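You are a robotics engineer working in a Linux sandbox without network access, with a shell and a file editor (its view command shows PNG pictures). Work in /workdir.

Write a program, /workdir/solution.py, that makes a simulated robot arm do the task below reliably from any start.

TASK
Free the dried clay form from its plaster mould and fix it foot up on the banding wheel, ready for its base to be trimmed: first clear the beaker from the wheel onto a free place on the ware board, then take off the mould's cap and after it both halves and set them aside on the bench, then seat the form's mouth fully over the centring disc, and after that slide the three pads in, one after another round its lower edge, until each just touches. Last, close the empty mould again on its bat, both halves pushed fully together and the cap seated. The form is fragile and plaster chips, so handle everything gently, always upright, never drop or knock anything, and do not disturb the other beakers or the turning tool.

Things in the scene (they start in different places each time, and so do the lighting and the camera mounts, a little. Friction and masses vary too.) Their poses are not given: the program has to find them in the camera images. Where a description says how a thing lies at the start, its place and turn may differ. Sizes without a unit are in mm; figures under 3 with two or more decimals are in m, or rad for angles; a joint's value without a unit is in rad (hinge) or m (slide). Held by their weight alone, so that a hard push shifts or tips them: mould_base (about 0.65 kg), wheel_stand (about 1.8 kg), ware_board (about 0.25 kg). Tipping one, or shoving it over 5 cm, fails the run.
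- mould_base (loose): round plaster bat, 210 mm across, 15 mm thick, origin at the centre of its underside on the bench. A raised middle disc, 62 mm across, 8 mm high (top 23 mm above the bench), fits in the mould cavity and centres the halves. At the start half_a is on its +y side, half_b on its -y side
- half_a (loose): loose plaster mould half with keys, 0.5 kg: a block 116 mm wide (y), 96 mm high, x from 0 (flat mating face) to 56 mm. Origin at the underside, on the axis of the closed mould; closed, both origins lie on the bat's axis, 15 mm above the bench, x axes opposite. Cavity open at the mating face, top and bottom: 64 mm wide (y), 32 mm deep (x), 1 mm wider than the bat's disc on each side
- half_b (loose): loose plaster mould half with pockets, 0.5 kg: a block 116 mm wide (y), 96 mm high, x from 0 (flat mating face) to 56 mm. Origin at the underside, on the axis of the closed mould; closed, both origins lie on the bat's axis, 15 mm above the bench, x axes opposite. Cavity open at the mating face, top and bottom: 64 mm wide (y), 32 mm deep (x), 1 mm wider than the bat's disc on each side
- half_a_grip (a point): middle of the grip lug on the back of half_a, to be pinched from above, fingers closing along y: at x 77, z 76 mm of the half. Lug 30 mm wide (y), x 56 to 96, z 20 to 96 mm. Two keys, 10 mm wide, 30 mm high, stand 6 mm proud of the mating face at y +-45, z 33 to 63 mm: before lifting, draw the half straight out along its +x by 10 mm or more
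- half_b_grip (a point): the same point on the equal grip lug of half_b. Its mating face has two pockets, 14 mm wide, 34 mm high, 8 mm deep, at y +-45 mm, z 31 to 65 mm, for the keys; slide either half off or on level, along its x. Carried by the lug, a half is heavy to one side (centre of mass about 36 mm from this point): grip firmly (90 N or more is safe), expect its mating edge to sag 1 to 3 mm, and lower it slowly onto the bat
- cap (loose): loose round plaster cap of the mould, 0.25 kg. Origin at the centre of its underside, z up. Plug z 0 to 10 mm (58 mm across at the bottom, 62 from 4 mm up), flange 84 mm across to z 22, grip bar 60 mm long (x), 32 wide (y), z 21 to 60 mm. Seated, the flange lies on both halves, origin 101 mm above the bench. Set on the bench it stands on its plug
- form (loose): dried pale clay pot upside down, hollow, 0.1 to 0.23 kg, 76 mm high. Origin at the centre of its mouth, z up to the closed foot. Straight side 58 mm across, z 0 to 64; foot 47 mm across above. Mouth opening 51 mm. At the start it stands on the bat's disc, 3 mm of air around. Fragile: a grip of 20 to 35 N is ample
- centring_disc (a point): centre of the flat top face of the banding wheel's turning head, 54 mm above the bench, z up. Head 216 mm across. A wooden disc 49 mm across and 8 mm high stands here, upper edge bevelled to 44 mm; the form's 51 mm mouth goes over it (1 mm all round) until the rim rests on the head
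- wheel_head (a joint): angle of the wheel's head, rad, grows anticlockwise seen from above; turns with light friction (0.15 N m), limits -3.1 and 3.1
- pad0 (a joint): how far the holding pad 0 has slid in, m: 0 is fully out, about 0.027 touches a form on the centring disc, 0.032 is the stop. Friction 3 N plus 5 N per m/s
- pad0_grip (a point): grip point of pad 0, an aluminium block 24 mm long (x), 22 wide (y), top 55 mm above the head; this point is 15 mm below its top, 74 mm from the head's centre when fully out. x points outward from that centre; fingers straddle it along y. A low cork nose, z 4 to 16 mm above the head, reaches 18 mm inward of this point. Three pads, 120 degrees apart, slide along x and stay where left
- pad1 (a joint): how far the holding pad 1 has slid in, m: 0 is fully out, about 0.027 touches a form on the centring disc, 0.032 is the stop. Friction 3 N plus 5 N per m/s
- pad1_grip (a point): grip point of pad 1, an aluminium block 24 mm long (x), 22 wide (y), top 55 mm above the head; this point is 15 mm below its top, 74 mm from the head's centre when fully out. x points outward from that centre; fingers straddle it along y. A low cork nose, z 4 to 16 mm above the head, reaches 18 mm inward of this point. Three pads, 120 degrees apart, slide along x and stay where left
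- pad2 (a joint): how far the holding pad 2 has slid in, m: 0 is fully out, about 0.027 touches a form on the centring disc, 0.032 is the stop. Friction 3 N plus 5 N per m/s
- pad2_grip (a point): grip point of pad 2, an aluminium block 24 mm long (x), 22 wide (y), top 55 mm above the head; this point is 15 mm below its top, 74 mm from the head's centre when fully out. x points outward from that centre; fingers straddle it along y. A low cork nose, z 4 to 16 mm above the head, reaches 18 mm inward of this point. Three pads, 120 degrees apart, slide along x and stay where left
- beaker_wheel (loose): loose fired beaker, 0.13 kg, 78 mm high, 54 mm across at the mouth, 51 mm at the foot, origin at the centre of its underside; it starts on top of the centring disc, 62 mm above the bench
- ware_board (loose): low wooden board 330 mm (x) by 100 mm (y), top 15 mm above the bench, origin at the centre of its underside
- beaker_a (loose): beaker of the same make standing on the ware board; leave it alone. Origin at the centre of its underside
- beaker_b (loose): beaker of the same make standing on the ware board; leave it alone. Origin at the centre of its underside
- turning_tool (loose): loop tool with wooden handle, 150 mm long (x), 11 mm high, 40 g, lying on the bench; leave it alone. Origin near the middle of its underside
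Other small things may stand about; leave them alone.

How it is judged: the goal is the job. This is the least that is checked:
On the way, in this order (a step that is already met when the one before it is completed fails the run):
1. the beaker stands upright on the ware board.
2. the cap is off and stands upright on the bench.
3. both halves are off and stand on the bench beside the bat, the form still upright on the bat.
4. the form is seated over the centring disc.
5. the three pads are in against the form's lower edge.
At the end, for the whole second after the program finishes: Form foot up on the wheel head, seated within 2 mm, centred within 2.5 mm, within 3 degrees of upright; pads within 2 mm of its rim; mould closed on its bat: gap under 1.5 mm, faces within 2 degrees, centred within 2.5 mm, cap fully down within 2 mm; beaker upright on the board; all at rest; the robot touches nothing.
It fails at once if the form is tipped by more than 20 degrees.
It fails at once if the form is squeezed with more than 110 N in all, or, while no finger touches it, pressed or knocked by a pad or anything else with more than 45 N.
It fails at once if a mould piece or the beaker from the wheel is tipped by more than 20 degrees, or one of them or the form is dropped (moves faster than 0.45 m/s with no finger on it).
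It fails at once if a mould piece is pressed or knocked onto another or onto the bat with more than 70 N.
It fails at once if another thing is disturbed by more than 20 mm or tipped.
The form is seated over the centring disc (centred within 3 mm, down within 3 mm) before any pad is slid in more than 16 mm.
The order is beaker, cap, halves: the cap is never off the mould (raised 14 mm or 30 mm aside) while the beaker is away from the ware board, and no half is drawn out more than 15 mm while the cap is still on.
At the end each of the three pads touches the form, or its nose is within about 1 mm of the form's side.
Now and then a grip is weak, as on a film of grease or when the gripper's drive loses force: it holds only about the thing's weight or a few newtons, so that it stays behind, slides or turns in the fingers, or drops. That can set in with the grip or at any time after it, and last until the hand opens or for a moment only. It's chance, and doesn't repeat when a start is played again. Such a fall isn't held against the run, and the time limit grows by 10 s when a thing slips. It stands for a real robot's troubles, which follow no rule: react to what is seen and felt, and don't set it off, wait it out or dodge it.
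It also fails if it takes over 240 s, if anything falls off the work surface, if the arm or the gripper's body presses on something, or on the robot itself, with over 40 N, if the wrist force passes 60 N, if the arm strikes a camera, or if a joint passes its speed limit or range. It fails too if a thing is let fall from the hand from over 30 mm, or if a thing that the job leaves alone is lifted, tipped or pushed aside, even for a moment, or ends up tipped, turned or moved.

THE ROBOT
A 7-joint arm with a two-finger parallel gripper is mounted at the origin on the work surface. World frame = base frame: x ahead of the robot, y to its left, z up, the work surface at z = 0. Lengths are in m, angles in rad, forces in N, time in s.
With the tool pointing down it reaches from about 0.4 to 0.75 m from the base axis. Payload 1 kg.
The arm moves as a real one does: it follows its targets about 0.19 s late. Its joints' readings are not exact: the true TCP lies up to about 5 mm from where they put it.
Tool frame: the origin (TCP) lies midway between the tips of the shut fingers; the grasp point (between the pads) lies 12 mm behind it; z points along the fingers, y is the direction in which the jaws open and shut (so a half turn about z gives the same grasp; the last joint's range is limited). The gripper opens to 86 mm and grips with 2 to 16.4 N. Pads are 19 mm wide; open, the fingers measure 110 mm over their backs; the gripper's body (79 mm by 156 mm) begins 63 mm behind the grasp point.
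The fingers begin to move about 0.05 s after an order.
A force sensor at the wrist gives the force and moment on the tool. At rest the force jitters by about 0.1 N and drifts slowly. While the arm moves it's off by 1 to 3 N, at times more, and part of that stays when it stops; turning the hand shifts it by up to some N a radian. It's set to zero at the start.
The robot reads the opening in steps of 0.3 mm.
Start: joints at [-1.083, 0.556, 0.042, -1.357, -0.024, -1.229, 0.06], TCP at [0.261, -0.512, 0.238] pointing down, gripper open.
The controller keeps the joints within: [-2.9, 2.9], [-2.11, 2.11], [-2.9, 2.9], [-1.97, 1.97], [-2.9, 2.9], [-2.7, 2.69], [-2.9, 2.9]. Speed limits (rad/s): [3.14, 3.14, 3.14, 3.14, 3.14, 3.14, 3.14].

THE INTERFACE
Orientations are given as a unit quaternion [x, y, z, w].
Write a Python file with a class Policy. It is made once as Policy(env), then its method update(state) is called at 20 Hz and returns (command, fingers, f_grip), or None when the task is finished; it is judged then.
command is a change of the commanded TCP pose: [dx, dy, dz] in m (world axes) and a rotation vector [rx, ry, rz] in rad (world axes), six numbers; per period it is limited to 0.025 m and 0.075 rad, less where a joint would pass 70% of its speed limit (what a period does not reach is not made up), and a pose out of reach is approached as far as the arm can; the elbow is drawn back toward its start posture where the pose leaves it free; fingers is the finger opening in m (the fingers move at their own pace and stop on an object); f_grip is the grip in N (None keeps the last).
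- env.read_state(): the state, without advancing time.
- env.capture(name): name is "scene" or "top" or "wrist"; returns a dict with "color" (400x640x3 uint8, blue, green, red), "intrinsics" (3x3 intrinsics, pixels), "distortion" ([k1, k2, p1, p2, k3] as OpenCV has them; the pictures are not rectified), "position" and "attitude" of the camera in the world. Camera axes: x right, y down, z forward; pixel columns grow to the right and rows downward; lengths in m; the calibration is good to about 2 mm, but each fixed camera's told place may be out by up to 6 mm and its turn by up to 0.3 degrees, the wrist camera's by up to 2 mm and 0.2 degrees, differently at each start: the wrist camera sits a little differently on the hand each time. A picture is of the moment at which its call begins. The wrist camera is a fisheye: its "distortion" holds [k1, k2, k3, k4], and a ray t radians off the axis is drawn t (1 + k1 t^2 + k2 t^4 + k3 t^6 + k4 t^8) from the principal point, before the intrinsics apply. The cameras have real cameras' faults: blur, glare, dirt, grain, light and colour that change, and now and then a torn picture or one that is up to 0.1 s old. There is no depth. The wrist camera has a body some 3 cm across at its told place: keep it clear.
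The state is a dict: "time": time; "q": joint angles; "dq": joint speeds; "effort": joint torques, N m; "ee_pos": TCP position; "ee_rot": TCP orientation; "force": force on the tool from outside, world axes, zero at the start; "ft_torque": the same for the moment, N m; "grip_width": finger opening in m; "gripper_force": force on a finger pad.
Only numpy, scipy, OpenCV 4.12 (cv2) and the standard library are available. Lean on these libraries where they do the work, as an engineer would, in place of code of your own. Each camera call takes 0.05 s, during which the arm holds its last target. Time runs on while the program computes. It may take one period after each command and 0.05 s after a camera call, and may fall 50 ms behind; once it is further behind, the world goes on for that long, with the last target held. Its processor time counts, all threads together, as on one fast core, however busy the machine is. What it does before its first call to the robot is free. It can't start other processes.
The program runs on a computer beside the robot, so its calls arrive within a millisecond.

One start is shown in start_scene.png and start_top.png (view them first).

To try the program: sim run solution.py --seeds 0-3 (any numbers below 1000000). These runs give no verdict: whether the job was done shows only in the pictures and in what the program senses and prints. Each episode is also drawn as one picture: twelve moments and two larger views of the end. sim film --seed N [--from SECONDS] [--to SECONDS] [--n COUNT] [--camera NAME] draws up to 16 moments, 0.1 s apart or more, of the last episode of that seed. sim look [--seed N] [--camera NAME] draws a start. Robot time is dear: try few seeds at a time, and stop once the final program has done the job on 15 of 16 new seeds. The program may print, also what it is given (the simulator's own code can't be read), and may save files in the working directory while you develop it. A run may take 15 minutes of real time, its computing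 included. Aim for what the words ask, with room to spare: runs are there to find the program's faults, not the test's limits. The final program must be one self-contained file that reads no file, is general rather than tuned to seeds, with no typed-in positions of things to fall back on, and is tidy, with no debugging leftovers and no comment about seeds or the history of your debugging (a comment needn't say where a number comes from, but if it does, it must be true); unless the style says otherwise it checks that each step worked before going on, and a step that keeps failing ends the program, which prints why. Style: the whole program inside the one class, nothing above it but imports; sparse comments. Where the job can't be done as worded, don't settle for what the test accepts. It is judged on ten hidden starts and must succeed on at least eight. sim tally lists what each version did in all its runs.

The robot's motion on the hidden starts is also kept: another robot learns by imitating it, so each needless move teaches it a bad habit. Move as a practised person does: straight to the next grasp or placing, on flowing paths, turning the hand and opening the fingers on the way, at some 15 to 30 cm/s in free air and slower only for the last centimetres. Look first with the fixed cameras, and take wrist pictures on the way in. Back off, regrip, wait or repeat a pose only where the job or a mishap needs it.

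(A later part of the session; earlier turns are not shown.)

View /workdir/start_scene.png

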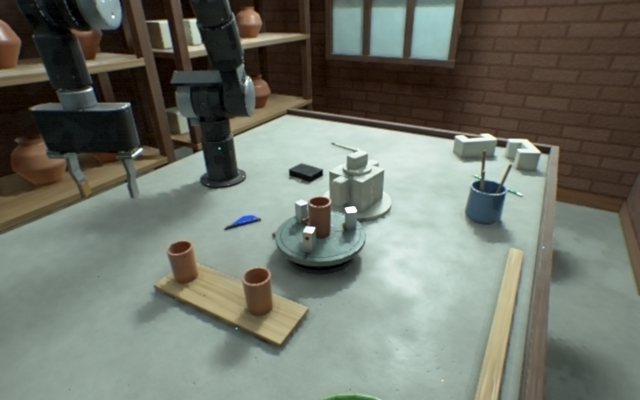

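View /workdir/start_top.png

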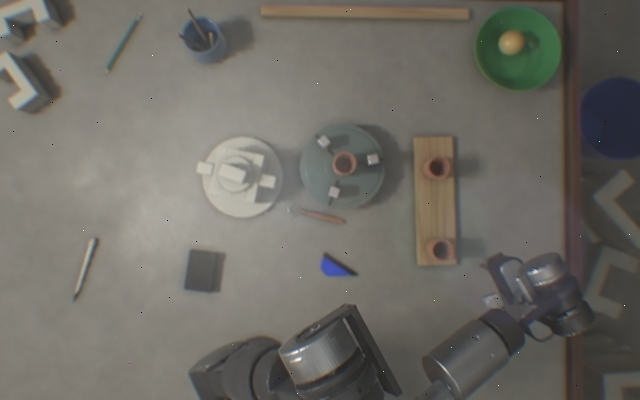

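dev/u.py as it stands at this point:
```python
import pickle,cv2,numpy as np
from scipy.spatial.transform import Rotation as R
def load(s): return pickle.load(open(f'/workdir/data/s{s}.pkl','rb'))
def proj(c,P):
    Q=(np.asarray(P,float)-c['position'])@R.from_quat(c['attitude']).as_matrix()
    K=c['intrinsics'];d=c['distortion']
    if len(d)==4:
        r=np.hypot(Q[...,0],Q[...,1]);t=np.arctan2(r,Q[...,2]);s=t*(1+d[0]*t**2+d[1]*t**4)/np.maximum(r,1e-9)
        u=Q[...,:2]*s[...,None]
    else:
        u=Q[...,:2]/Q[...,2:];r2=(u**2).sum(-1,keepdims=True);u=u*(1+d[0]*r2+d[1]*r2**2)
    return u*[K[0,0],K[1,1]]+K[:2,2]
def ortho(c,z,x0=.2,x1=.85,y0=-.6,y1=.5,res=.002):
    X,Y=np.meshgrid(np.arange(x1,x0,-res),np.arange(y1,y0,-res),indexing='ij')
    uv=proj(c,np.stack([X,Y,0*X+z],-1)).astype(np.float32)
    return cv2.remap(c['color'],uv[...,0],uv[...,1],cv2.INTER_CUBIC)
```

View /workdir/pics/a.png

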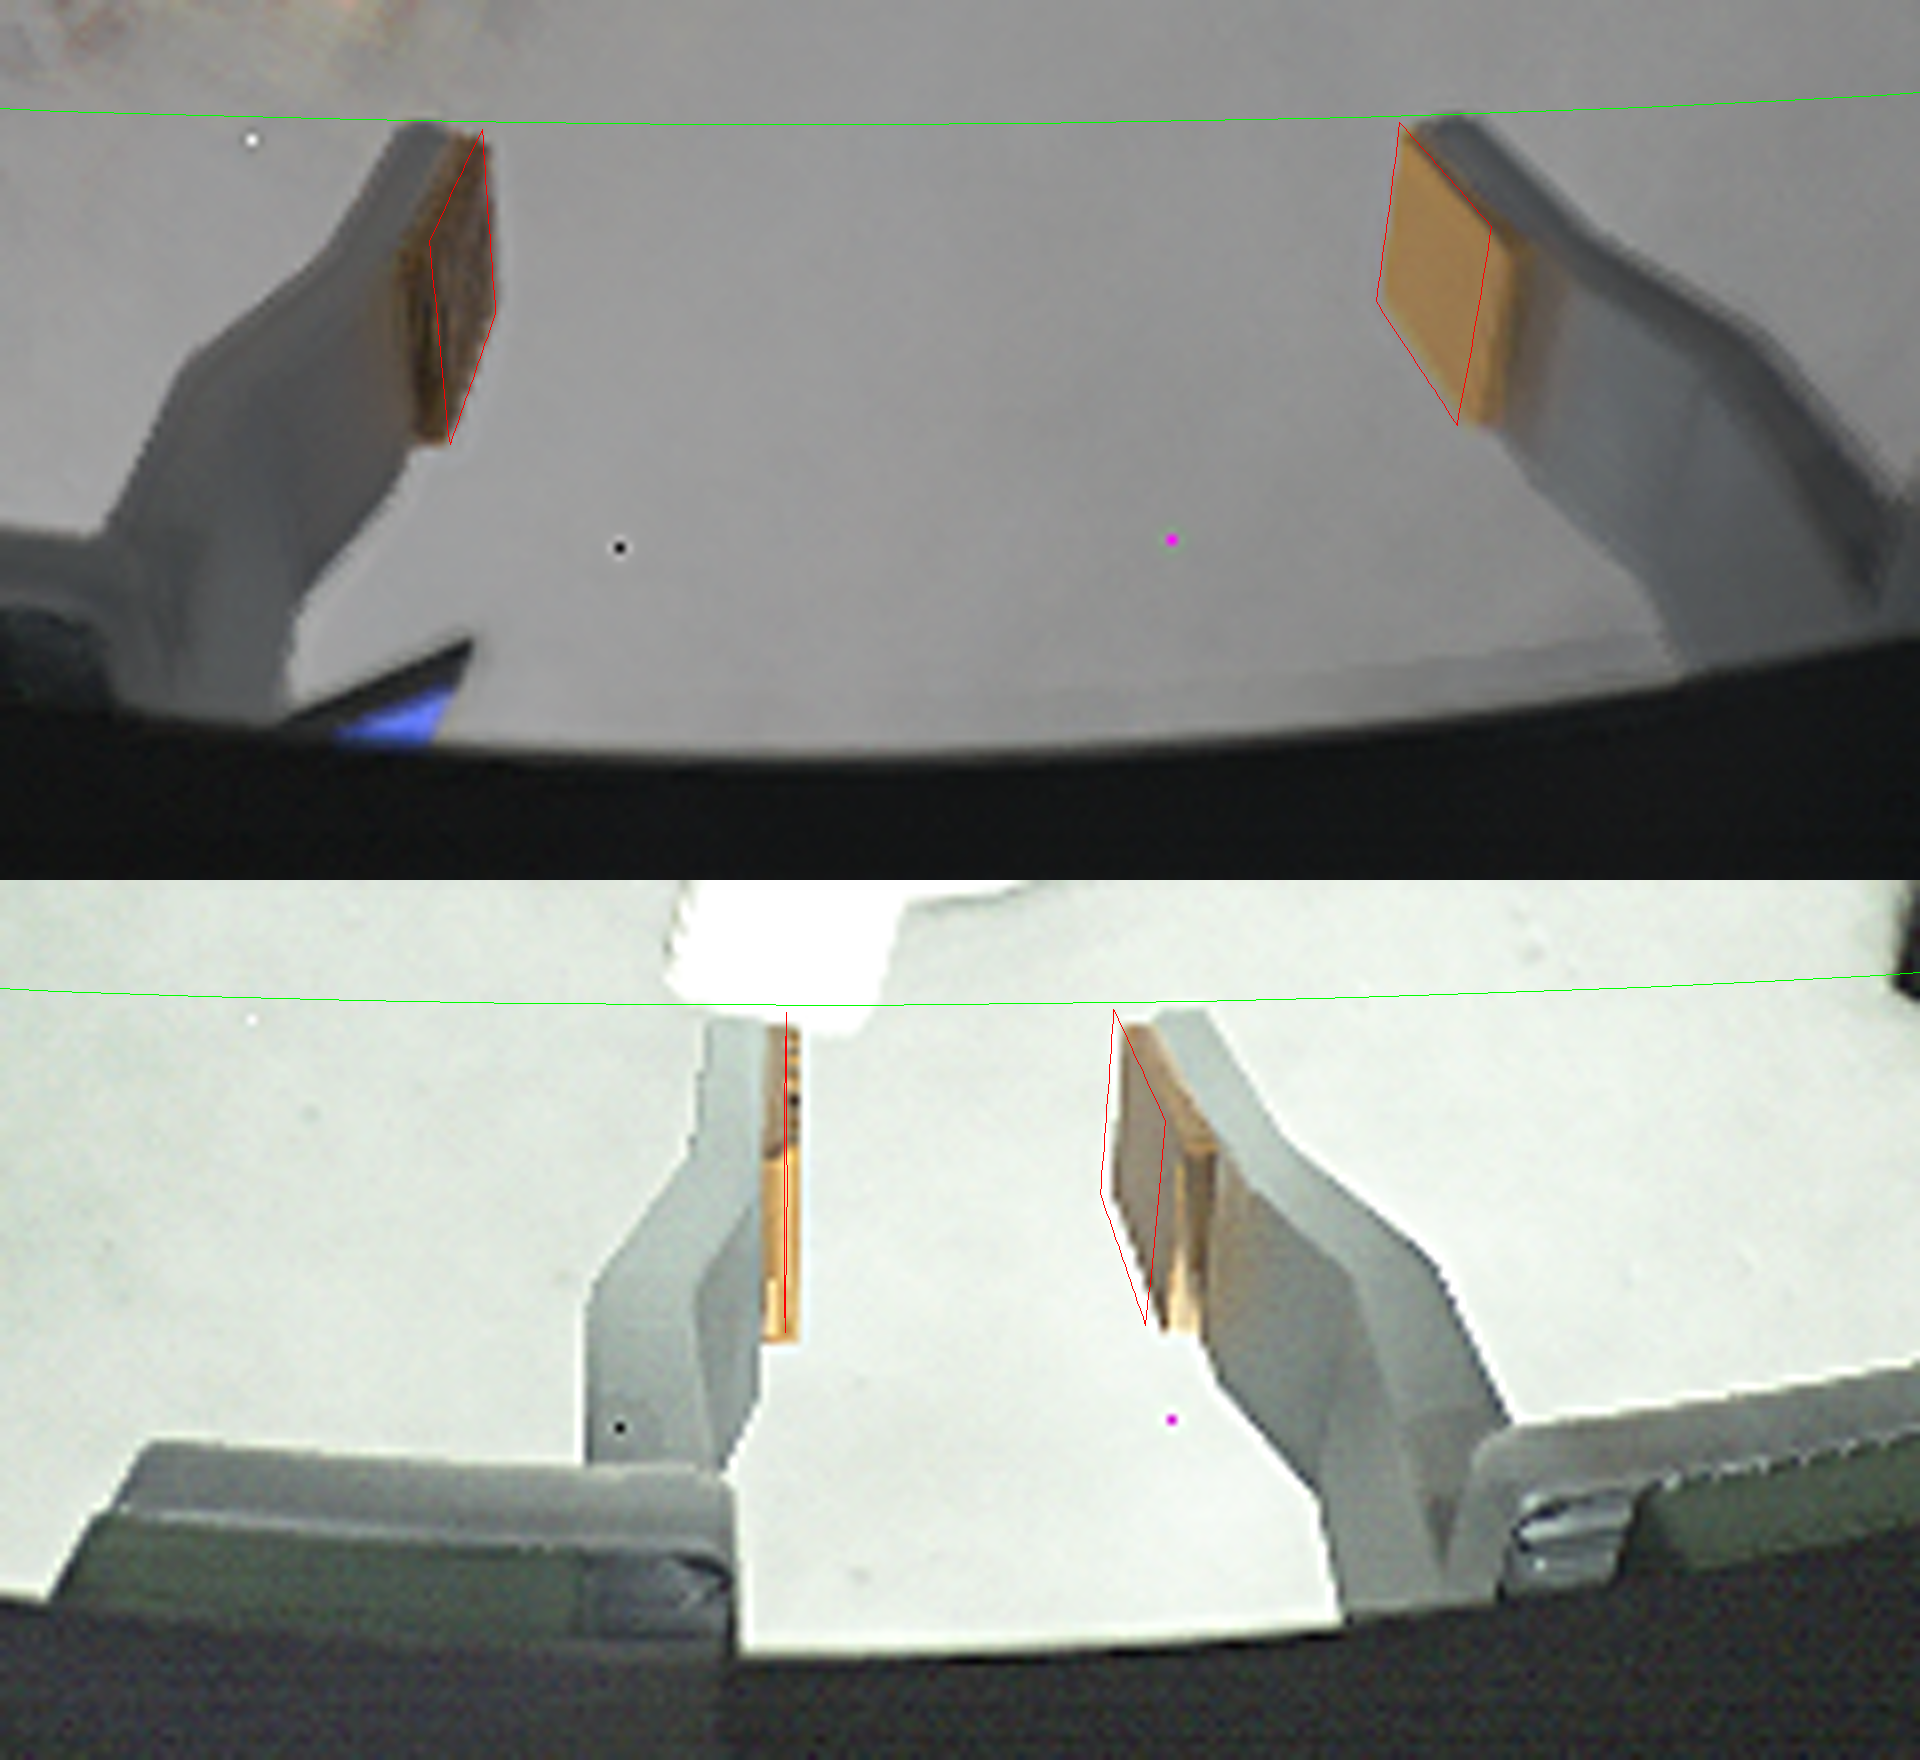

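```bash
cd /workdir/dev; python3 - <<'E'
from u import *
from scipy.optimize import least_squares
d=load(0);st=d['state'];c=d['wrist'][0];Rt=R.from_quat(st['ee_rot']);w=st['grip_width']/2
for L,Rr in [((397,122),(1478,115)),((330,250),(1590,235)),((185,360),(1762,345)),((105,530),(1880,480)),((412,450),(1500,432)),((395,485),(1525,480)),((305,590),(1640,580)),((285,680),(1672,660)),((0,525),(1919,470))]:
    t=(np.array([L,Rr])+.5)/8-.5+[220,210]
    f=lambda p:(proj(c,Rt.apply([[p[0],-w-p[1],p[2]],[p[0],w+p[1],p[2]]])+st['ee_pos'])-t).ravel()
    r=least_squares(f,[0,0,0]);print((r.x*1e3).round(1),r.fun.round(1))
E
cat > vis.py <<'E'
from types import SimpleNamespace as Record

import cv2
import numpy as np
from scipy import ndimage
from scipy.spatial.transform import Rotation


class Policy:
    # Shapes in mm: boxes (x0, x1, y0, y1, z0, z1) and upright cones (r0, r1, z0, z1).
    SHAPES = {
        "bat": [(105, 105, 0, 15), (31, 31, 15, 23)],
        "half": [(0, 32, -58, -32, 0, 96), (0, 32, 32, 58, 0, 96), (32, 56, -58, 58, 0, 96),
                 (56, 96, -15, 15, 20, 96)],
        "cap": [(29, 31, 0, 10), (42, 42, 10, 22), (-30, 30, -16, 16, 22, 60)],
        "form": [(29, 29, 0, 64), (23.5, 23.5, 64, 76)],
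        "head": [(108, 108, -12, 0), (24.5, 22, 0, 8)],
        "pad": [(-12, 12, -11, 11, 0, 55), (-18, -12, -9, 9, 4, 16)],
        "beaker": [(25.5, 27, 0, 78)],
        "board": [(-165, 165, -50, 50, 0, 15)],
    }
    # Outline of a finger in mm: tool x, outward from the pad's face, tool z.
    FINGER = [[(9.5, 0, 0), (-9.5, 0, 0), (-9.5, 0, -24)],
              [(9.5, 7, 0), (9.5, 7, -23), (9.5, 12, -38), (9.5, 12, -56)]]
    CELL = 0.003
    AREA = (0.15, 0.87, -0.66, 0.6)

    def __init__(self, env):
        self.env = env
        self.models = {name: self.make_model(solids) for name, solids in self.SHAPES.items()}
        self.things = {}
        self.mount = np.zeros(3)

    # ---------------------------------------------------------------- geometry

    @staticmethod
    def turn(yaw):
        c, s = np.cos(yaw), np.sin(yaw)
        return np.array([[c, -s, 0], [s, c, 0], [0, 0, 1]])

    @staticmethod
    def wrap(angle, period=2 * np.pi):
        return (angle + period / 2) % period - period / 2

    @staticmethod
    def sample_line(a, b, step):
        a, b = np.asarray(a, float), np.asarray(b, float)
        length = np.linalg.norm(b - a)
        n = max(int(length / step), 2)
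        points = a + np.outer((np.arange(n) + 1) / (n + 1), b - a)
        return np.hstack([points, np.tile((b - a) / length, (n, 1))])

    def make_model(self, solids):
        """Solids in m, and their edges as rows of point and tangent."""
        boxes = np.array([s for s in solids if len(s) == 6], float).reshape(-1, 3, 2) / 1000
        cones = np.array([s for s in solids if len(s) == 4], float).reshape(-1, 4) / 1000
        edges = []
        for box in boxes:
            for axis in range(3):
                u, v = np.delete(np.eye(3), axis, 0)
                for i, j in np.ndindex(2, 2):
                    a = u * (u @ box[:, i]) + v * (v @ box[:, j])
                    line = self.sample_line(*(a + np.outer(box[axis], np.eye(3)[axis])), 0.005)
                    around = line[:, None, :3] + 1e-4 * np.array([u + v, u - v, v - u, -u - v])
                    around = around[:, :, None]
                    filled = ((around > boxes[..., 0]) & (around < boxes[..., 1])).all(3).any(2)
                    edges.append(line[filled.sum(1) % 2 == 1])
        for r0, r1, z0, z1 in cones:
            for r, z in ((r0, z0), (r1, z1)):
                a = np.linspace(0, 2 * np.pi, int(2 * np.pi * r / 0.005), endpoint=False)
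                c, s = np.cos(a), np.sin(a)
                edges.append(np.column_stack([r * c, r * s, z + 0 * a, -s, c, 0 * a]))
        return Record(boxes=boxes, cones=cones, edges=np.vstack(edges))

    def thing(self, shape, pos, yaw=0.0):
        return Record(model=self.models[shape], pos=np.array(pos, float), yaw=yaw)

    def moved(self, group, change):
        """The things of a group after a shift and a turn about the first of them."""
        pivot, rot = group[0].pos, self.turn(change[3])
        return [Record(model=t.model, pos=pivot + rot @ (t.pos - pivot) + change[:3],
                       yaw=t.yaw + change[3]) for t in group]

    def shift(self, group, change):
        for t, new in zip(group, self.moved(group, change)):
            t.pos, t.yaw = new.pos, new.yaw

    @staticmethod
    def blocked(boxes, cones, eye, points, shrink=0.0007):
        """Which points the solids hide from the eye."""
        ray = points - eye + 1e-9
        hidden = np.zeros(len(points), bool)
        for box in boxes:
            t0, t1 = (box[:, 0] + shrink - eye) / ray, (box[:, 1] - shrink - eye) / ray
            hidden |= np.minimum(t0, t1).max(1).clip(0) < np.maximum(t0, t1).min(1).clip(None, 1)
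        for r0, r1, z0, z1 in cones:
            a, b = (ray[:, :2] ** 2).sum(1), ray[:, :2] @ eye[:2]
            root = np.sqrt((b * b - a * (eye[:2] @ eye[:2] - (min(r0, r1) - shrink) ** 2)).clip(0))
            t0, t1 = (z0 + shrink - eye[2]) / ray[:, 2], (z1 - shrink - eye[2]) / ray[:, 2]
            enter = np.maximum((-b - root) / a, np.minimum(t0, t1)).clip(0)
            hidden |= enter < np.minimum((root - b) / a, np.maximum(t0, t1)).clip(None, 1)
        return hidden

    # ---------------------------------------------------------------- pictures

    def make_view(self, shot, state=None):
        view = Record(pos=np.array(shot["position"]), K=shot["intrinsics"], hand=None,
                      rot=Rotation.from_quat(shot["attitude"]).as_matrix(),
                      lens=np.asarray(shot["distortion"], float), color=shot["color"])
        if len(view.lens) == 4:
            rot = Rotation.from_quat(state["ee_rot"]).as_matrix()
            view.hand = Record(pos=np.array(state["ee_pos"]), rot=rot, width=state["grip_width"])
            view.pos = view.pos + rot @ self.mount
        smooth = cv2.GaussianBlur(view.color.astype(np.float32), (5, 5), 0.7)
        view.gx = cv2.Sobel(smooth, -1, 1, 0, scale=1 / 8)
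        view.gy = cv2.Sobel(smooth, -1, 0, 1, scale=1 / 8)
        grain = np.linalg.norm(view.gy[60:280:4, 160:480:4], axis=2)
        view.noise = max(float(np.median(grain)), 0.5)
        return view

    @staticmethod
    def project(view, points):
        local = np.ascontiguousarray((points - view.pos) @ view.rot).reshape(-1, 1, 3)
        model = cv2.fisheye if view.hand else cv2
        pixels = model.projectPoints(local, np.zeros(3), np.zeros(3), view.K, view.lens)[0]
        return pixels.reshape(*points.shape[:-1], 2)

    def outline(self, view, group, others=()):
        """The group's edge samples that the camera can see."""
        rows = []
        for t in group:
            rot = self.turn(t.yaw)
            eye = (view.pos - t.pos) @ rot
            edges = [t.model.edges]
            for r0, r1, z0, z1 in t.model.cones:
                if z1 - z0 > 0.03 and np.hypot(*eye[:2]) > 1.3 * r1:
                    for side in (-1, 1):
                        a = np.arctan2(eye[1], eye[0]) + side * np.arccos(r1 / np.hypot(*eye[:2]))
                        c, s = np.cos(a), np.sin(a)
                        edges.append(self.sample_line((r0 * c, r0 * s, z0), (r1 * c, r1 * s, z1), 0.005))
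            edges = np.vstack(edges)
            rows.append(np.hstack([edges[:, :3] @ rot.T + t.pos, edges[:, 3:] @ rot.T]))
        rows = np.vstack(rows)
        ray = rows[:, :3] - view.pos
        ray /= np.linalg.norm(ray, axis=1, keepdims=True)
        rows = rows[(ray @ view.rot[:, 2] > 0.45) & (np.abs((ray * rows[:, 3:]).sum(1)) < 0.9)]
        for t in (*group, *others):
            if len(rows) and np.linalg.norm((t.pos - group[0].pos)[:2]) < 0.3:
                rot = self.turn(t.yaw)
                rows = rows[~self.blocked(t.model.boxes, t.model.cones, (view.pos - t.pos) @ rot,
                                          (rows[:, :3] - t.pos) @ rot)]
        if view.hand and len(rows):
            hand, w = view.hand, view.hand.width / 2
            eye, local = (view.pos - hand.pos) @ hand.rot, (rows[:, :3] - hand.pos) @ hand.rot
            finger = np.array([[[-0.011, 0.011], [w - 0.001, w + 0.009], [-0.03, 0.001]],
                               [[-0.011, 0.011], [w, w + 0.014], [-0.07, -0.025]],
                               [[-0.02, 0.02], [w - 0.001, w + 0.06], [-0.09, -0.066]]])
            mirror = finger.copy()
            mirror[:, 1] = -finger[:, 1, ::-1]
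            behind_body = eye[0] - local[:, 0] > 0.82 * (local[:, 2] - eye[2])
            rows = rows[~(behind_body | self.blocked([*finger, *mirror], [], eye, local, -0.001))]
        return rows

    def linearise(self, view, rows, pivot):
        """Pixels and normals of edge samples, and pixel motion per (x, y, z, yaw)."""
        points, eps = rows[:, :3], 1e-4
        uv = self.project(view, points + eps * np.vstack([np.zeros(3), np.eye(3)])[:, None])
        jac = (uv[1:] - uv[0]).transpose(1, 2, 0) / eps
        along = np.einsum("nij,nj->ni", jac, rows[:, 3:])
        normal = along[:, ::-1] * (1, -1) / np.linalg.norm(along, axis=1, keepdims=True)
        spin = np.einsum("nij,nj->ni", jac, np.cross((0, 0, 1), points - pivot))
        inside = ((uv[0] > 6) & (uv[0] < np.array(view.color.shape[1::-1]) - 7)).all(1)
        return uv[0][inside], normal[inside], np.dstack([jac, spin])[inside]

    @staticmethod
    def contrast(view, uv, normal):
        """Colour gradient across and along an edge at pixels uv (sample, trial, 2)."""
        uv = uv.astype(np.float32)
        gx, gy = (cv2.remap(g, uv, None, cv2.INTER_LINEAR) for g in (view.gx, view.gy))
        nx, ny = normal.astype(np.float32).T[..., None, None]
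        across, along = gx * nx + gy * ny, gy * nx - gx * ny
        return (np.sqrt(np.einsum("ijk,ijk->ij", g, g)) for g in (across, along))

    def scores(self, view, group, others, shifts):
        """How well the outline lies on edges of the picture after each level shift."""
        rows = self.outline(view, group, others)
        if len(rows) < 8:
            return np.zeros(len(shifts))
        uv, normal, jac = self.linearise(view, rows, group[0].pos)
        if len(uv) < 8:
            return np.zeros(len(shifts))
        across, along = self.contrast(view, uv[:, None] + shifts @ jac[..., :2].transpose(0, 2, 1), normal)
        return ((across - along) / (across + along + 4 * view.noise)).mean(0)

    def scan(self, views, group, others, yaws, span, step, slack=1):
        """Best (change, score) on a grid of shifts and turns; views may differ by the slack."""
        axis = np.arange(-round(span / step), round(span / step) + 1) * step
        shifts = np.dstack(np.meshgrid(axis, axis)).reshape(-1, 2)
        best = np.zeros(4), -1
        for yaw in yaws:
            trial = self.moved(group, np.array([0, 0, 0, yaw]))
            maps = [self.scores(v, trial, others, shifts).reshape(len(axis), -1) for v in views]
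            total = np.mean([0.8 * ndimage.maximum_filter(m, slack) + 0.2 * m for m in maps], 0).ravel()
            if total.max() > best[1]:
                best = np.array([*shifts[total.argmax()], 0, yaw]), total.max()
        return best

    def align(self, view, rows, pivot, spread, reach=4.0):
        """Robust fit of edge samples: change of (x, y, z, yaw), its information, share matched."""
        if len(rows) < 12:
            return np.zeros(4), np.zeros((4, 4)), 0.0
        uv, normal, jac = self.linearise(view, rows, pivot)
        if len(uv) < 12:
            return np.zeros(4), np.zeros((4, 4)), 0.0
        jac = np.einsum("ni,nij->nj", normal, jac)
        steps = np.arange(-reach - 1, reach + 1.5)
        across, along = self.contrast(view, uv[:, None] + steps[:, None] * normal[:, None], normal)
        left, mid, right = across[:, :-2], across[:, 1:-1], across[:, 2:]
        peak = (mid > left) & (mid >= right) & (mid > 1.5 * along[:, 1:-1])
        offset = steps[1:-1] + 0.5 * (right - left) / np.maximum(2 * mid - left - right, 1e-6) * peak
        merit = peak * mid ** 2 / (mid ** 2 + (4 * view.noise) ** 2)
        merit *= np.sqrt(mid / (mid.max(1, keepdims=True) + 1e-6))
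        change, prior = np.zeros(4), np.diag(1 / np.square(spread))
        for sigma in np.r_[np.geomspace(reach / 2, 0.6, 8), 0.6, 0.6]:
            weight = merit * np.exp(-0.5 * ((offset - (jac @ change)[:, None]) / sigma) ** 2)
            weight /= weight.sum(1, keepdims=True) + 0.15
            info = (jac.T * weight.sum(1)) @ jac
            change = np.linalg.solve(info + prior, jac.T @ (weight * offset).sum(1))
        return change, info, weight.sum(1).mean()

    def fit(self, view, group, others, spread, span=0.0):
        """Fit a group in one view, from a coarse search over the span if there is one."""
        change = self.scan([view], group, others, [0], span, span / 6)[0] if span else np.zeros(4)
        for reach in (4.0, 2.0):
            trial = self.moved(group, change)
            step, info, share = self.align(view, self.outline(view, trial, others), trial[0].pos, spread, reach)
            change = change + step
        return change, info, share

    def calibrate_mount(self, views):
        """The wrist camera's offset from its told place, from where the fingers appear."""
        found = []
        for view in views:
            hand = view.hand
            rows = np.vstack([
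                self.sample_line(*((np.array(p) / 1000 + (0, hand.width / 2, 0)) * (1, side, 1)
                                   for p in ends), 0.001)
                for side in (-1, 1) for line in self.FINGER for ends in zip(line, line[1:])])
            rows = np.hstack([rows[:, :3] @ hand.rot.T + hand.pos, rows[:, 3:] @ hand.rot.T])
            change = self.align(view, rows, hand.pos, (0.002, 0.002, 0.002, 1e-6), 5.0)[0]
            found.append(-change[:3] @ hand.rot)
        return np.median(found, 0)

    # ---------------------------------------------------------------- survey

    def plan_view(self, view, z, image):
        """The picture redrawn on the level plane at height z: rows along x, columns along y."""
        x0, x1, y0, y1 = self.AREA
        plane = np.array([[0, self.CELL, x0], [self.CELL, 0, y0], [0, 0, z]], float)
        plane[:, 2] -= view.pos
        size = round((y1 - y0) / self.CELL), round((x1 - x0) / self.CELL)
        maps = cv2.initUndistortRectifyMap(view.K, view.lens, np.linalg.inv(view.rot.T @ plane),
                                           np.eye(3), size, cv2.CV_32FC1)
        return cv2.remap(image, *maps, cv2.INTER_LINEAR, borderMode=cv2.BORDER_REPLICATE)

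    def edge_field(self, view, z):
        """Edge direction on a level plane, as cosine and sine of the doubled angle."""
        image = cv2.GaussianBlur(self.plan_view(view, z, view.color).astype(np.float32), (0, 0), 1.0)
        gx, gy = cv2.Sobel(image, -1, 0, 1, scale=1 / 8), cv2.Sobel(image, -1, 1, 0, scale=1 / 8)
        xx, yy, xy = (np.einsum("ijk,ijk->ij", a, b) for a, b in ((gx, gx), (gy, gy), (gx, gy)))
        return np.dstack([xx - yy, 2 * xy]) / (xx + yy + (2.5 * view.noise) ** 2)[..., None]

    def match(self, field, rows):
        """Score of a level outline at every place of the plan."""
        cells = np.round(rows[:, :2] / self.CELL).astype(int)
        n = np.abs(cells).max()
        kernel = np.zeros((2 * n + 1, 2 * n + 1, 2), np.float32)
        angle = 2 * np.arctan2(rows[:, 4], rows[:, 3])
        np.add.at(kernel, tuple((cells + n).T), -np.column_stack([np.cos(angle), np.sin(angle)]))
        score = sum(cv2.filter2D(field[..., k], -1, kernel[..., k], borderType=cv2.BORDER_CONSTANT)
                    for k in (0, 1)) / len(rows)
        return 0.8 * cv2.dilate(score, np.ones((5, 5))) + 0.2 * score

    def rim(self, shape, z, yaw=0.0):
        edges = self.models[shape].edges
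        edges = edges[np.isclose(edges[:, 2], z)]
        edges = edges[np.hypot(*edges[:, :2].T) > 0.28 * np.hypot(*edges[:, :2].T).max() + 0.003]
        return (edges.reshape(-1, 3) @ self.turn(yaw).T).reshape(-1, 6)

    def survey(self, views):
        """Find everything in the pictures of the two fixed cameras."""
        x0, _, y0, _ = self.AREA
        fields = {z: [self.edge_field(v, z) for v in views] for z in (0.015, 0.054, 0.093, 0.14)}
        cells = np.dstack(np.indices(fields[0.015][0].shape[:2])) * self.CELL + (x0, y0)
        self.cells = cells

        def evidence(z, rows):
            return np.mean([self.match(f, rows) for f in fields[z]], 0)

        def best(score, allowed=True):
            index = np.unravel_index(np.where(allowed, score, -1).argmax(), score.shape)
            self.dbg.append(round(float(score[index]),2))
            return cells[index], score[index]

        def away(place, distance):
            return np.linalg.norm(cells - place, axis=2) > distance

        self.dbg=[]
        mouth = self.rim("beaker", 0.078)
        wheel, _ = best(evidence(0.054, self.rim("head", 0)) + evidence(0.14, mouth), away(0, 0.3))
        bat, _ = best(evidence(0.015, self.rim("bat", 0.015)), away(0, 0.3) & away(wheel, 0.2))
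        clear = away(0, 0.3) & away(wheel, 0.14) & away(bat, 0.14)
        mouths = evidence(0.093, mouth)
        first, _ = best(mouths, clear)
        second, _ = best(mouths, clear & away(first, 0.05) & ~away(first, 0.3))
        line = np.arctan2(*(second - first)[::-1])
        near = ~away(first, 0.16) & ~away(second, 0.16)
        trials = [(*best(evidence(0.015, self.rim("board", 0.015, yaw)), near), yaw)
                  for yaw in line + np.linspace(-0.24, 0.24, 9)]
        board, _, board_yaw = max(trials, key=lambda trial: trial[1])

        T = self.things
        T["head"] = self.thing("head", (*wheel, 0.054))
        T["beaker"] = self.thing("beaker", (*wheel, 0.062))
        for k in range(3):
            yaw = k * 2 * np.pi / 3
            T[f"pad{k}"] = self.thing("pad", T["head"].pos + self.turn(yaw)[:, 0] * 0.074, yaw)
        T["bat"] = self.thing("bat", (*bat, 0))
        T["half_a"] = self.thing("half", (*bat, 0.015), np.pi / 2)
        T["half_b"] = self.thing("half", (*bat, 0.015), -np.pi / 2)
        T["cap"] = self.thing("cap", (*bat, 0.101), np.pi / 2)
        T["board"] = self.thing("board", (*board, 0), board_yaw)
        T["beaker_a"] = self.thing("beaker", (*first, 0.015))
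        T["beaker_b"] = self.thing("beaker", (*second, 0.015))
        for names, yaws in ((("head", "beaker", "pad0", "pad1", "pad2"), np.arange(-10, 10) * np.pi / 30),
                            (("bat", "half_a", "half_b"), np.arange(-8, 9) * 0.08),
                            (("board",), [0]), (("beaker_a",), [0]), (("beaker_b",), [0])):
            group, others = self.split(names)
            change, score = self.scan(views, group, others, yaws, 0.012, 0.003, 3)
            self.shift(group, change)
            fits = [self.fit(v, group, others, (0.01, 0.01, 1e-5, 0.1), 0.009) for v in views]
            self.shift(group, self.fuse(fits, (0.004, 0.004, 0.004, 0.005))[0])
            self.dbg.append((names[0],round(float(score),2),[((f[0]*[1e3,1e3,1e3,57.3]).round(1)[[0,1,3]].tolist(),round(float(f[2]),2)) for f in fits]))
        T["cap"].pos[:2] = T["bat"].pos[:2]
        group, others = self.split(["cap"])
        change, _ = self.scan(views, group, others, np.arange(-12, 12) * np.pi / 24, 0.009, 0.003, 3)
        T["cap"].yaw += change[3]

    def split(self, names):
        return [self.things[n] for n in names], [t for n, t in self.things.items() if n not in names]

    @staticmethod
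    def fuse(fits, error):
        """Combine fits of several views, each with a pose error of its own."""
        weights = [np.linalg.inv(np.linalg.inv(info / 10 + np.eye(4)) + np.diag(np.square(error)))
                   for _, info, _ in fits]
        total = sum(weights)
        return np.linalg.solve(total + 100 * np.eye(4), sum(w @ f[0] for w, f in zip(weights, fits))), total
E
cat > t1.py <<'E'
from u import *
import vis,time,sys
cv2.setNumThreads(1)
np.set_printoptions(suppress=True,linewidth=200,precision=2)
def draw(p,v,k=2,box=None):
    im=cv2.resize(v.color,None,fx=k,fy=k,interpolation=cv2.INTER_CUBIC)
    for n in p.things:
        g,o=p.split([n]); r=p.outline(v,g,o)
        if len(r):
            for q in (p.project(v,r[:,:3])+.5)*k-.5: cv2.circle(im,(int(round(q[0])),int(round(q[1]))),1 if k>2 else 0,(0,0,255),-1)
    return im
if __name__=='__main__':
  ims=[]
  for s in range(20):
    d=load(s);p=vis.Policy(None);t=time.process_time()
    vs=[p.make_view(d[n][0]) for n in('top','scene')]
    p.survey(vs); t=time.process_time()-t
    m=p.calibrate_mount([p.make_view(c,d['state']) for c in d['wrist']])
    print(s,'%.2f'%t,m*1e3,p.dbg[:4],p.dbg[13:])
    ims.append(np.hstack([draw(p,vs[0])[160:580,260:1000],draw(p,vs[1])[240:740,260:920][:420]]))
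  for k in range(2): cv2.imwrite(f'../pics/{"ab"[k]}.png',np.vstack([np.hstack(ims[i:i+2]) for i in range(10*k,10*k+10,2)]))
E
OPENBLAS_NUM_THREADS=1 python3 t1.py
```

```text
[10.4  7.7 -1. ] [-0.  0. -0. -0.]
[ 10.8   6.6 -29.3] [-0.   0.1 -0.  -0.1]
[ 11.7  11.4 -49.9] [-0.1  1.  -0.1 -1.1]
[ 11.6   9.9 -69.2] [-0.   0.3 -0.1 -0.3]
[ -7.6   2.1 -28.4] [-0.   0.2 -0.  -0.3]
[ -8.6   2.6 -33.4] [-0.1  1.2 -0.1 -1.3]
[ -7.5   5.7 -49.7] [-0.1  1.7 -0.3 -1.8]
[ -9.6   5.6 -57.3] [-0.2  1.6 -0.3 -1.7]
[  3.7  23.2 -58.8] [ 0.  -0.3  0.1  0.3]
0 0.71 [-0.01 -0.8   0.26] [1.37, 0.68, 0.76, 0.75] [('head', 0.39, [([2.0, -1.1, 0.9], 0.52), ([-1.7, 2.8, 1.1], 0.56)]), ('bat', 0.41, [([2.2, -2.5, -0.3], 0.61), ([-2.2, 3.4, -0.5], 0.49)]), ('board', 0.51, [([-0.8, -1.1, 1.7], 0.77), ([-2.2, 0.5, 1.9], 0.61)]), ('beaker_a', 0.52, [([5.9, -3.5, 0.0], 0.39), ([-5.5, 5.9, 0.1], 0.67)]), ('beaker_b', 0.54, [([5.4, -3.1, 0.0], 0.44), ([-1.7, 0.4, 0.1], 0.6)])]
1 0.75 [-0.08  0.97  0.22] [1.3, 0.71, 0.73, 0.55] [('head', 0.32, [([-0.3, 4.8, -2.8], 0.5), ([7.2, -5.9, -3.1], 0.43)]), ('bat', 0.5, [([-2.0, 2.1, -1.0], 0.62), ([3.7, -10.6, 0.7], 0.61)]), ('board', 0.6, [([-5.9, 5.5, -1.0], 0.74), ([3.6, -5.1, -0.9], 0.6)]), ('beaker_a', 0.38, [([-6.5, 5.0, -0.0], 0.45), ([6.5, -3.4, -0.0], 0.51)]), ('beaker_b', 0.33, [([-7.7, 1.5, -0.0], 0.47), ([6.3, -5.2, -0.3], 0.59)])]
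2 0.84 [ 0.48 -0.49 -0.04] [1.23, 0.64, 0.74, 0.71] [('head', 0.28, [([5.2, -1.8, 1.5], 0.45), ([-3.8, 0.8, -0.8], 0.53)]), ('bat', 0.37, [([1.7, 1.1, 1.9], 0.63), ([-6.2, 2.8, 3.1], 0.54)]), ('board', 0.58, [([4.8, 0.8, -0.2], 0.8), ([-1.1, 2.2, -0.2], 0.77)]), ('beaker_a', 0.47, [([-0.9, -2.7, -0.0], 0.43), ([-2.7, 1.9, 0.4], 0.57)]), ('beaker_b', 0.44, [([0.2, -3.1, 0.0], 0.4), ([-2.6, -1.3, -0.0], 0.44)])]
3 0.86 [-1.22 -0.23  0.87] [1.41, 0.71, 0.76, 0.73] [('head', 0.35, [([-1.4, -2.1, 2.4], 0.56), ([-2.1, -2.1, 5.2], 0.43)]), ('bat', 0.45, [([0.2, 3.1, -2.7], 0.67), ([1.9, -1.7, -0.8], 0.59)]), ('board', 0.61, [([-2.5, -1.7, 1.3], 0.82), ([-1.1, 1.4, 1.6], 0.78)]), ('beaker_a', 0.51, [([-4.2, -5.1, -0.0], 0.56), ([-0.1, 4.2, -0.5], 0.69)]), ('beaker_b', 0.53, [([0.4, -7.0, -0.0], 0.49), ([5.3, 0.3, -0.1], 0.53)])]
4 0.95 [-1.6  -0.22 -1.45] [1.31, 0.65, 0.77, 0.74] [('head', 0.39, [([0.6, 0.9, -1.1], 0.52), ([-1.2, 2.2, -1.4], 0.54)]), ('bat', 0.45, [([0.5, -0.2, 1.6], 0.62), ([-2.5, 2.6, 1.9], 0.61)]), ('board', 0.61, [([1.5, 1.1, 0.9], 0.79), ([0.4, 0.3, 1.3], 0.72)]), ('beaker_a', 0.46, [([4.0, -1.8, -0.0], 0.52), ([0.0, 1.5, 0.2], 0.63)]), ('beaker_b', 0.49, [([-2.2, -2.9, 0.0], 0.45), ([-3.9, 0.5, -0.2], 0.56)])]
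5 0.94 [-2.44 -0.6  -0.4 ] [1.29, 0.69, 0.71, 0.69] [('head', 0.34, [([-0.0, 0.9, -0.7], 0.52), ([-0.1, -1.8, 3.2], 0.44)]), ('bat', 0.42, [([1.2, 0.7, -2.1], 0.65), ([-0.9, -4.2, -1.2], 0.56)]), ('board', 0.63, [([0.4, 0.5, 0.5], 0.83), ([2.6, -2.7, 0.9], 0.65)]), ('beaker_a', 0.45, [([-0.2, 1.5, -0.0], 0.47), ([2.0, -2.0, -0.0], 0.54)]), ('beaker_b', 0.42, [([-2.2, -4.3, -0.0], 0.44), ([3.3, -1.2, -0.6], 0.57)])]
6 1.10 [-1.21 -0.61  2.1 ] [1.18, 0.62, 0.69, 0.58] [('head', 0.35, [([3.0, -2.1, 0.5], 0.44), ([-2.1, -0.8, 4.9], 0.48)]), ('bat', 0.36, [([1.5, -0.2, 1.3], 0.6), ([-2.8, 1.9, 1.4], 0.51)]), ('board', 0.53, [([2.5, -1.0, -1.4], 0.75), ([-0.5, 0.2, -1.0], 0.69)]), ('beaker_a', 0.47, [([4.0, -0.6, 0.0], 0.43), ([-1.9, 2.6, -0.2], 0.65)]), ('beaker_b', 0.36, [([2.5, -3.7, -0.0], 0.45), ([-1.2, -0.8, -0.0], 0.5)])]
7 0.69 [-1.11  0.45  0.8 ] [1.41, 0.68, 0.76, 0.73] [('head', 0.38, [([-0.3, -3.3, 3.5], 0.57), ([-1.8, 2.8, 3.4], 0.5)]), ('bat', 0.46, [([-1.9, 0.6, 1.5], 0.66), ([-0.2, 3.5, 1.7], 0.53)]), ('board', 0.61, [([-1.3, -0.5, 0.4], 0.77), ([-2.7, 3.8, 0.3], 0.68)]), ('beaker_a', 0.49, [([4.0, -4.4, 0.0], 0.43), ([0.1, 1.5, -0.3], 0.66)]), ('beaker_b', 0.53, [([4.4, -2.6, -0.0], 0.51), ([-0.8, 3.5, -0.0], 0.58)])]
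8 1.17 [-0.47  0.56  0.61] [1.38, 0.61, 0.76, 0.73] [('head', 0.37, [([-4.5, 0.5, 2.9], 0.56), ([3.0, -1.6, 3.9], 0.5)]), ('bat', 0.43, [([-5.1, 2.4, -1.3], 0.67), ([6.1, -7.7, 0.3], 0.55)]), ('board', 0.63, [([-6.1, -0.8, 0.0], 0.79), ([3.0, -1.2, 0.3], 0.68)]), ('beaker_a', 0.5, [([-1.3, -1.7, 0.0], 0.62), ([3.1, 3.6, -0.3], 0.72)]), ('beaker_b', 0.43, [([-9.5, -5.9, 0.0], 0.42), ([5.8, -2.3, -0.1], 0.49)])]
9 1.13 [-1.   -1.1   0.62] [1.11, 0.65, 0.7, 0.67] [('head', 0.27, [([5.9, 0.2, -0.2], 0.46), ([-4.2, -1.1, 0.1], 0.49)]), ('bat', 0.36, [([2.5, 1.0, 3.1], 0.58), ([-8.4, 1.3, 3.4], 0.53)]), ('board', 0.55, [([5.1, 0.9, 0.9], 0.79), ([-3.6, -1.6, 1.1], 0.72)]), ('beaker_a', 0.38, [([1.8, -0.3, 0.0], 0.39), ([-0.3, -0.2, -0.4], 0.5)]), ('beaker_b', 0.39, [([2.6, -0.8, -0.0], 0.49), ([-4.0, 1.1, -0.4], 0.59)])]
10 0.89 [-0.01  1.08 -0.93] [1.34, 0.65, 0.77, 0.73] [('head', 0.4, [([-4.7, -1.6, -0.1], 0.61), ([0.7, 0.3, 0.1], 0.57)]), ('bat', 0.45, [([-2.2, -0.4, -0.8], 0.68), ([3.4, 2.8, -0.9], 0.52)]), ('board', 0.64, [([-4.3, -0.7, -0.7], 0.83), ([1.6, 0.1, -0.6], 0.7)]), ('beaker_a', 0.49, [([-0.5, -1.5, 0.0], 0.47), ([-0.8, 2.3, 0.2], 0.63)]), ('beaker_b', 0.48, [([3.5, -4.8, 0.0], 0.44), ([3.7, -0.8, -0.2], 0.59)])]
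11 0.72 [ 0.54 -0.64 -0.26] [1.28, 0.59, 0.69, 0.69] [('head', 0.31, [([-2.2, 4.1, 1.0], 0.48), ([-1.0, -3.5, 1.8], 0.47)]), ('bat', 0.41, [([-3.1, 5.1, 0.0], 0.47), ([1.0, -6.5, 0.6], 0.63)]), ('board', 0.6, [([-0.6, 1.7, -0.3], 0.77), ([4.2, -5.6, 0.2], 0.74)]), ('beaker_a', 0.45, [([1.3, 0.8, 0.0], 0.48), ([4.1, -4.8, 0.2], 0.64)]), ('beaker_b', 0.4, [([2.0, 2.8, 0.0], 0.33), ([0.5, -2.0, -0.3], 0.49)])]
12 0.74 [-1.64 -0.03  1.22] [1.14, 0.6, 0.77, 0.65] [('head', 0.29, [([-1.7, 4.0, -0.4], 0.51), ([2.9, -6.9, -1.9], 0.42)]), ('bat', 0.39, [([0.3, 0.9, -0.6], 0.63), ([7.1, -20.7, -0.3], 0.51)]), ('board', 0.5, [([-5.0, 6.2, -0.2], 0.73), ([0.4, -4.2, -0.0], 0.71)]), ('beaker_a', 0.43, [([-0.2, 1.4, 0.0], 0.51), ([7.3, -2.6, 0.4], 0.47)]), ('beaker_b', 0.41, [([-4.5, 4.4, -0.0], 0.48), ([5.1, -4.0, 0.2], 0.67)])]
13 0.77 [-1.   -1.16  1.05] [1.11, 0.61, 0.66, 0.63] [('head', 0.24, [([2.1, 6.8, -1.9], 0.49), ([-6.3, -2.5, -4.0], 0.43)]), ('bat', 0.39, [([2.5, 3.5, 2.0], 0.64), ([-3.7, -10.7, 3.4], 0.59)]), ('board', 0.53, [([4.8, 4.0, -0.6], 0.8), ([-2.2, -2.5, -0.5], 0.71)]), ('beaker_a', 0.39, [([-0.9, 4.9, -0.0], 0.44), ([-1.1, -0.5, -0.1], 0.51)]), ('beaker_b', 0.39, [([2.3, 1.9, -0.0], 0.49), ([-2.0, -2.7, -0.0], 0.59)])]
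14 0.97 [-0.18 -0.65  0.4 ] [1.34, 0.6, 0.7, 0.65] [('head', 0.34, [([1.8, 0.9, -1.7], 0.6), ([-3.9, 1.6, -1.3], 0.46)]), ('bat', 0.4, [([2.5, -0.8, 1.0], 0.59), ([-3.6, 2.9, 1.1], 0.55)]), ('board', 0.49, [([3.1, 0.7, 0.1], 0.76), ([-2.1, -0.0, 0.1], 0.67)]), ('beaker_a', 0.42, [([0.9, -4.4, 0.0], 0.45), ([-1.1, -1.3, -0.2], 0.54)]), ('beaker_b', 0.38, [([0.7, 1.0, 0.0], 0.47), ([-1.2, -0.7, -0.4], 0.5)])]
15 0.89 [-1.38  1.69  1.13] [1.35, 0.67, 0.71, 0.68] [('head', 0.35, [([-0.2, 2.6, -1.2], 0.58), ([-0.7, -1.6, -1.0], 0.45)]), ('bat', 0.5, [([-0.4, 1.3, 0.4], 0.68), ([0.5, -4.6, 0.7], 0.57)]), ('board', 0.6, [([-1.5, 1.3, -1.0], 0.75), ([-0.6, 0.2, -1.2], 0.72)]), ('beaker_a', 0.44, [([-3.6, -3.4, 0.0], 0.47), ([1.6, -1.1, -0.2], 0.42)]), ('beaker_b', 0.44, [([0.4, 1.2, -0.0], 0.5), ([2.5, -3.8, -0.3], 0.48)])]
16 0.75 [-0.01  0.25  1.19] [1.19, 0.56, 0.67, 0.49] [('head', 0.26, [([-7.0, -1.1, -2.0], 0.5), ([1.8, 1.7, -2.1], 0.46)]), ('bat', 0.35, [([-5.2, -1.9, 0.0], 0.59), ([4.6, -2.0, 0.2], 0.56)]), ('board', 0.44, [([-8.2, -2.6, -1.6], 0.72), ([2.5, 2.2, -1.3], 0.69)]), ('beaker_a', 0.31, [([-10.4, -11.8, 0.0], 0.47), ([6.5, -2.7, -0.0], 0.45)]), ('beaker_b', 0.3, [([-7.7, -2.6, -0.0], 0.42), ([6.8, -1.3, -0.5], 0.5)])]
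17 0.82 [-2.17  0.18  1.67] [1.38, 0.6, 0.76, 0.72] [('head', 0.41, [([-4.1, 3.0, -1.5], 0.55), ([4.5, -2.2, -1.3], 0.52)]), ('bat', 0.42, [([-4.1, 1.9, 0.5], 0.64), ([4.8, -5.9, 1.7], 0.48)]), ('board', 0.59, [([-4.3, 1.4, 1.4], 0.8), ([6.0, -3.6, 1.5], 0.71)]), ('beaker_a', 0.5, [([-1.8, 0.1, -0.0], 0.45), ([3.1, -0.7, -0.3], 0.59)]), ('beaker_b', 0.43, [([2.1, -0.7, -0.0], 0.48), ([8.2, -4.0, 0.1], 0.6)])]
18 1.15 [ 0.17 -0.36  1.29] [1.37, 0.63, 0.78, 0.71] [('head', 0.38, [([-1.9, -1.5, 1.4], 0.56), ([2.8, -3.3, 0.1], 0.43)]), ('bat', 0.42, [([-2.3, 2.4, 2.4], 0.57), ([1.2, -2.0, 2.0], 0.56)]), ('board', 0.56, [([-2.5, 1.5, 1.1], 0.78), ([1.0, -2.4, 1.4], 0.73)]), ('beaker_a', 0.49, [([-6.3, 1.1, -0.0], 0.46), ([0.3, 0.4, -0.8], 0.67)]), ('beaker_b', 0.45, [([-0.0, -3.1, 0.0], 0.57), ([5.7, -2.3, -0.1], 0.52)])]
19 0.87 [-0.49  0.9   0.3 ] [1.25, 0.69, 0.76, 0.71] [('head', 0.33, [([5.6, 0.7, 1.0], 0.5), ([-5.1, -4.9, -1.5], 0.46)]), ('bat', 0.45, [([5.3, 3.5, 1.4], 0.65), ([-2.6, -1.8, 1.6], 0.59)]), ('board', 0.63, [([6.4, 3.3, 0.6], 0.76), ([-2.4, -1.4, 0.4], 0.76)]), ('beaker_a', 0.45, [([9.3, 0.9, -0.0], 0.52), ([-3.0, 1.2, -0.1], 0.61)]), ('beaker_b', 0.44, [([2.0, 0.9, 0.0], 0.47), ([-3.5, 0.6, -0.1], 0.53)])]
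```

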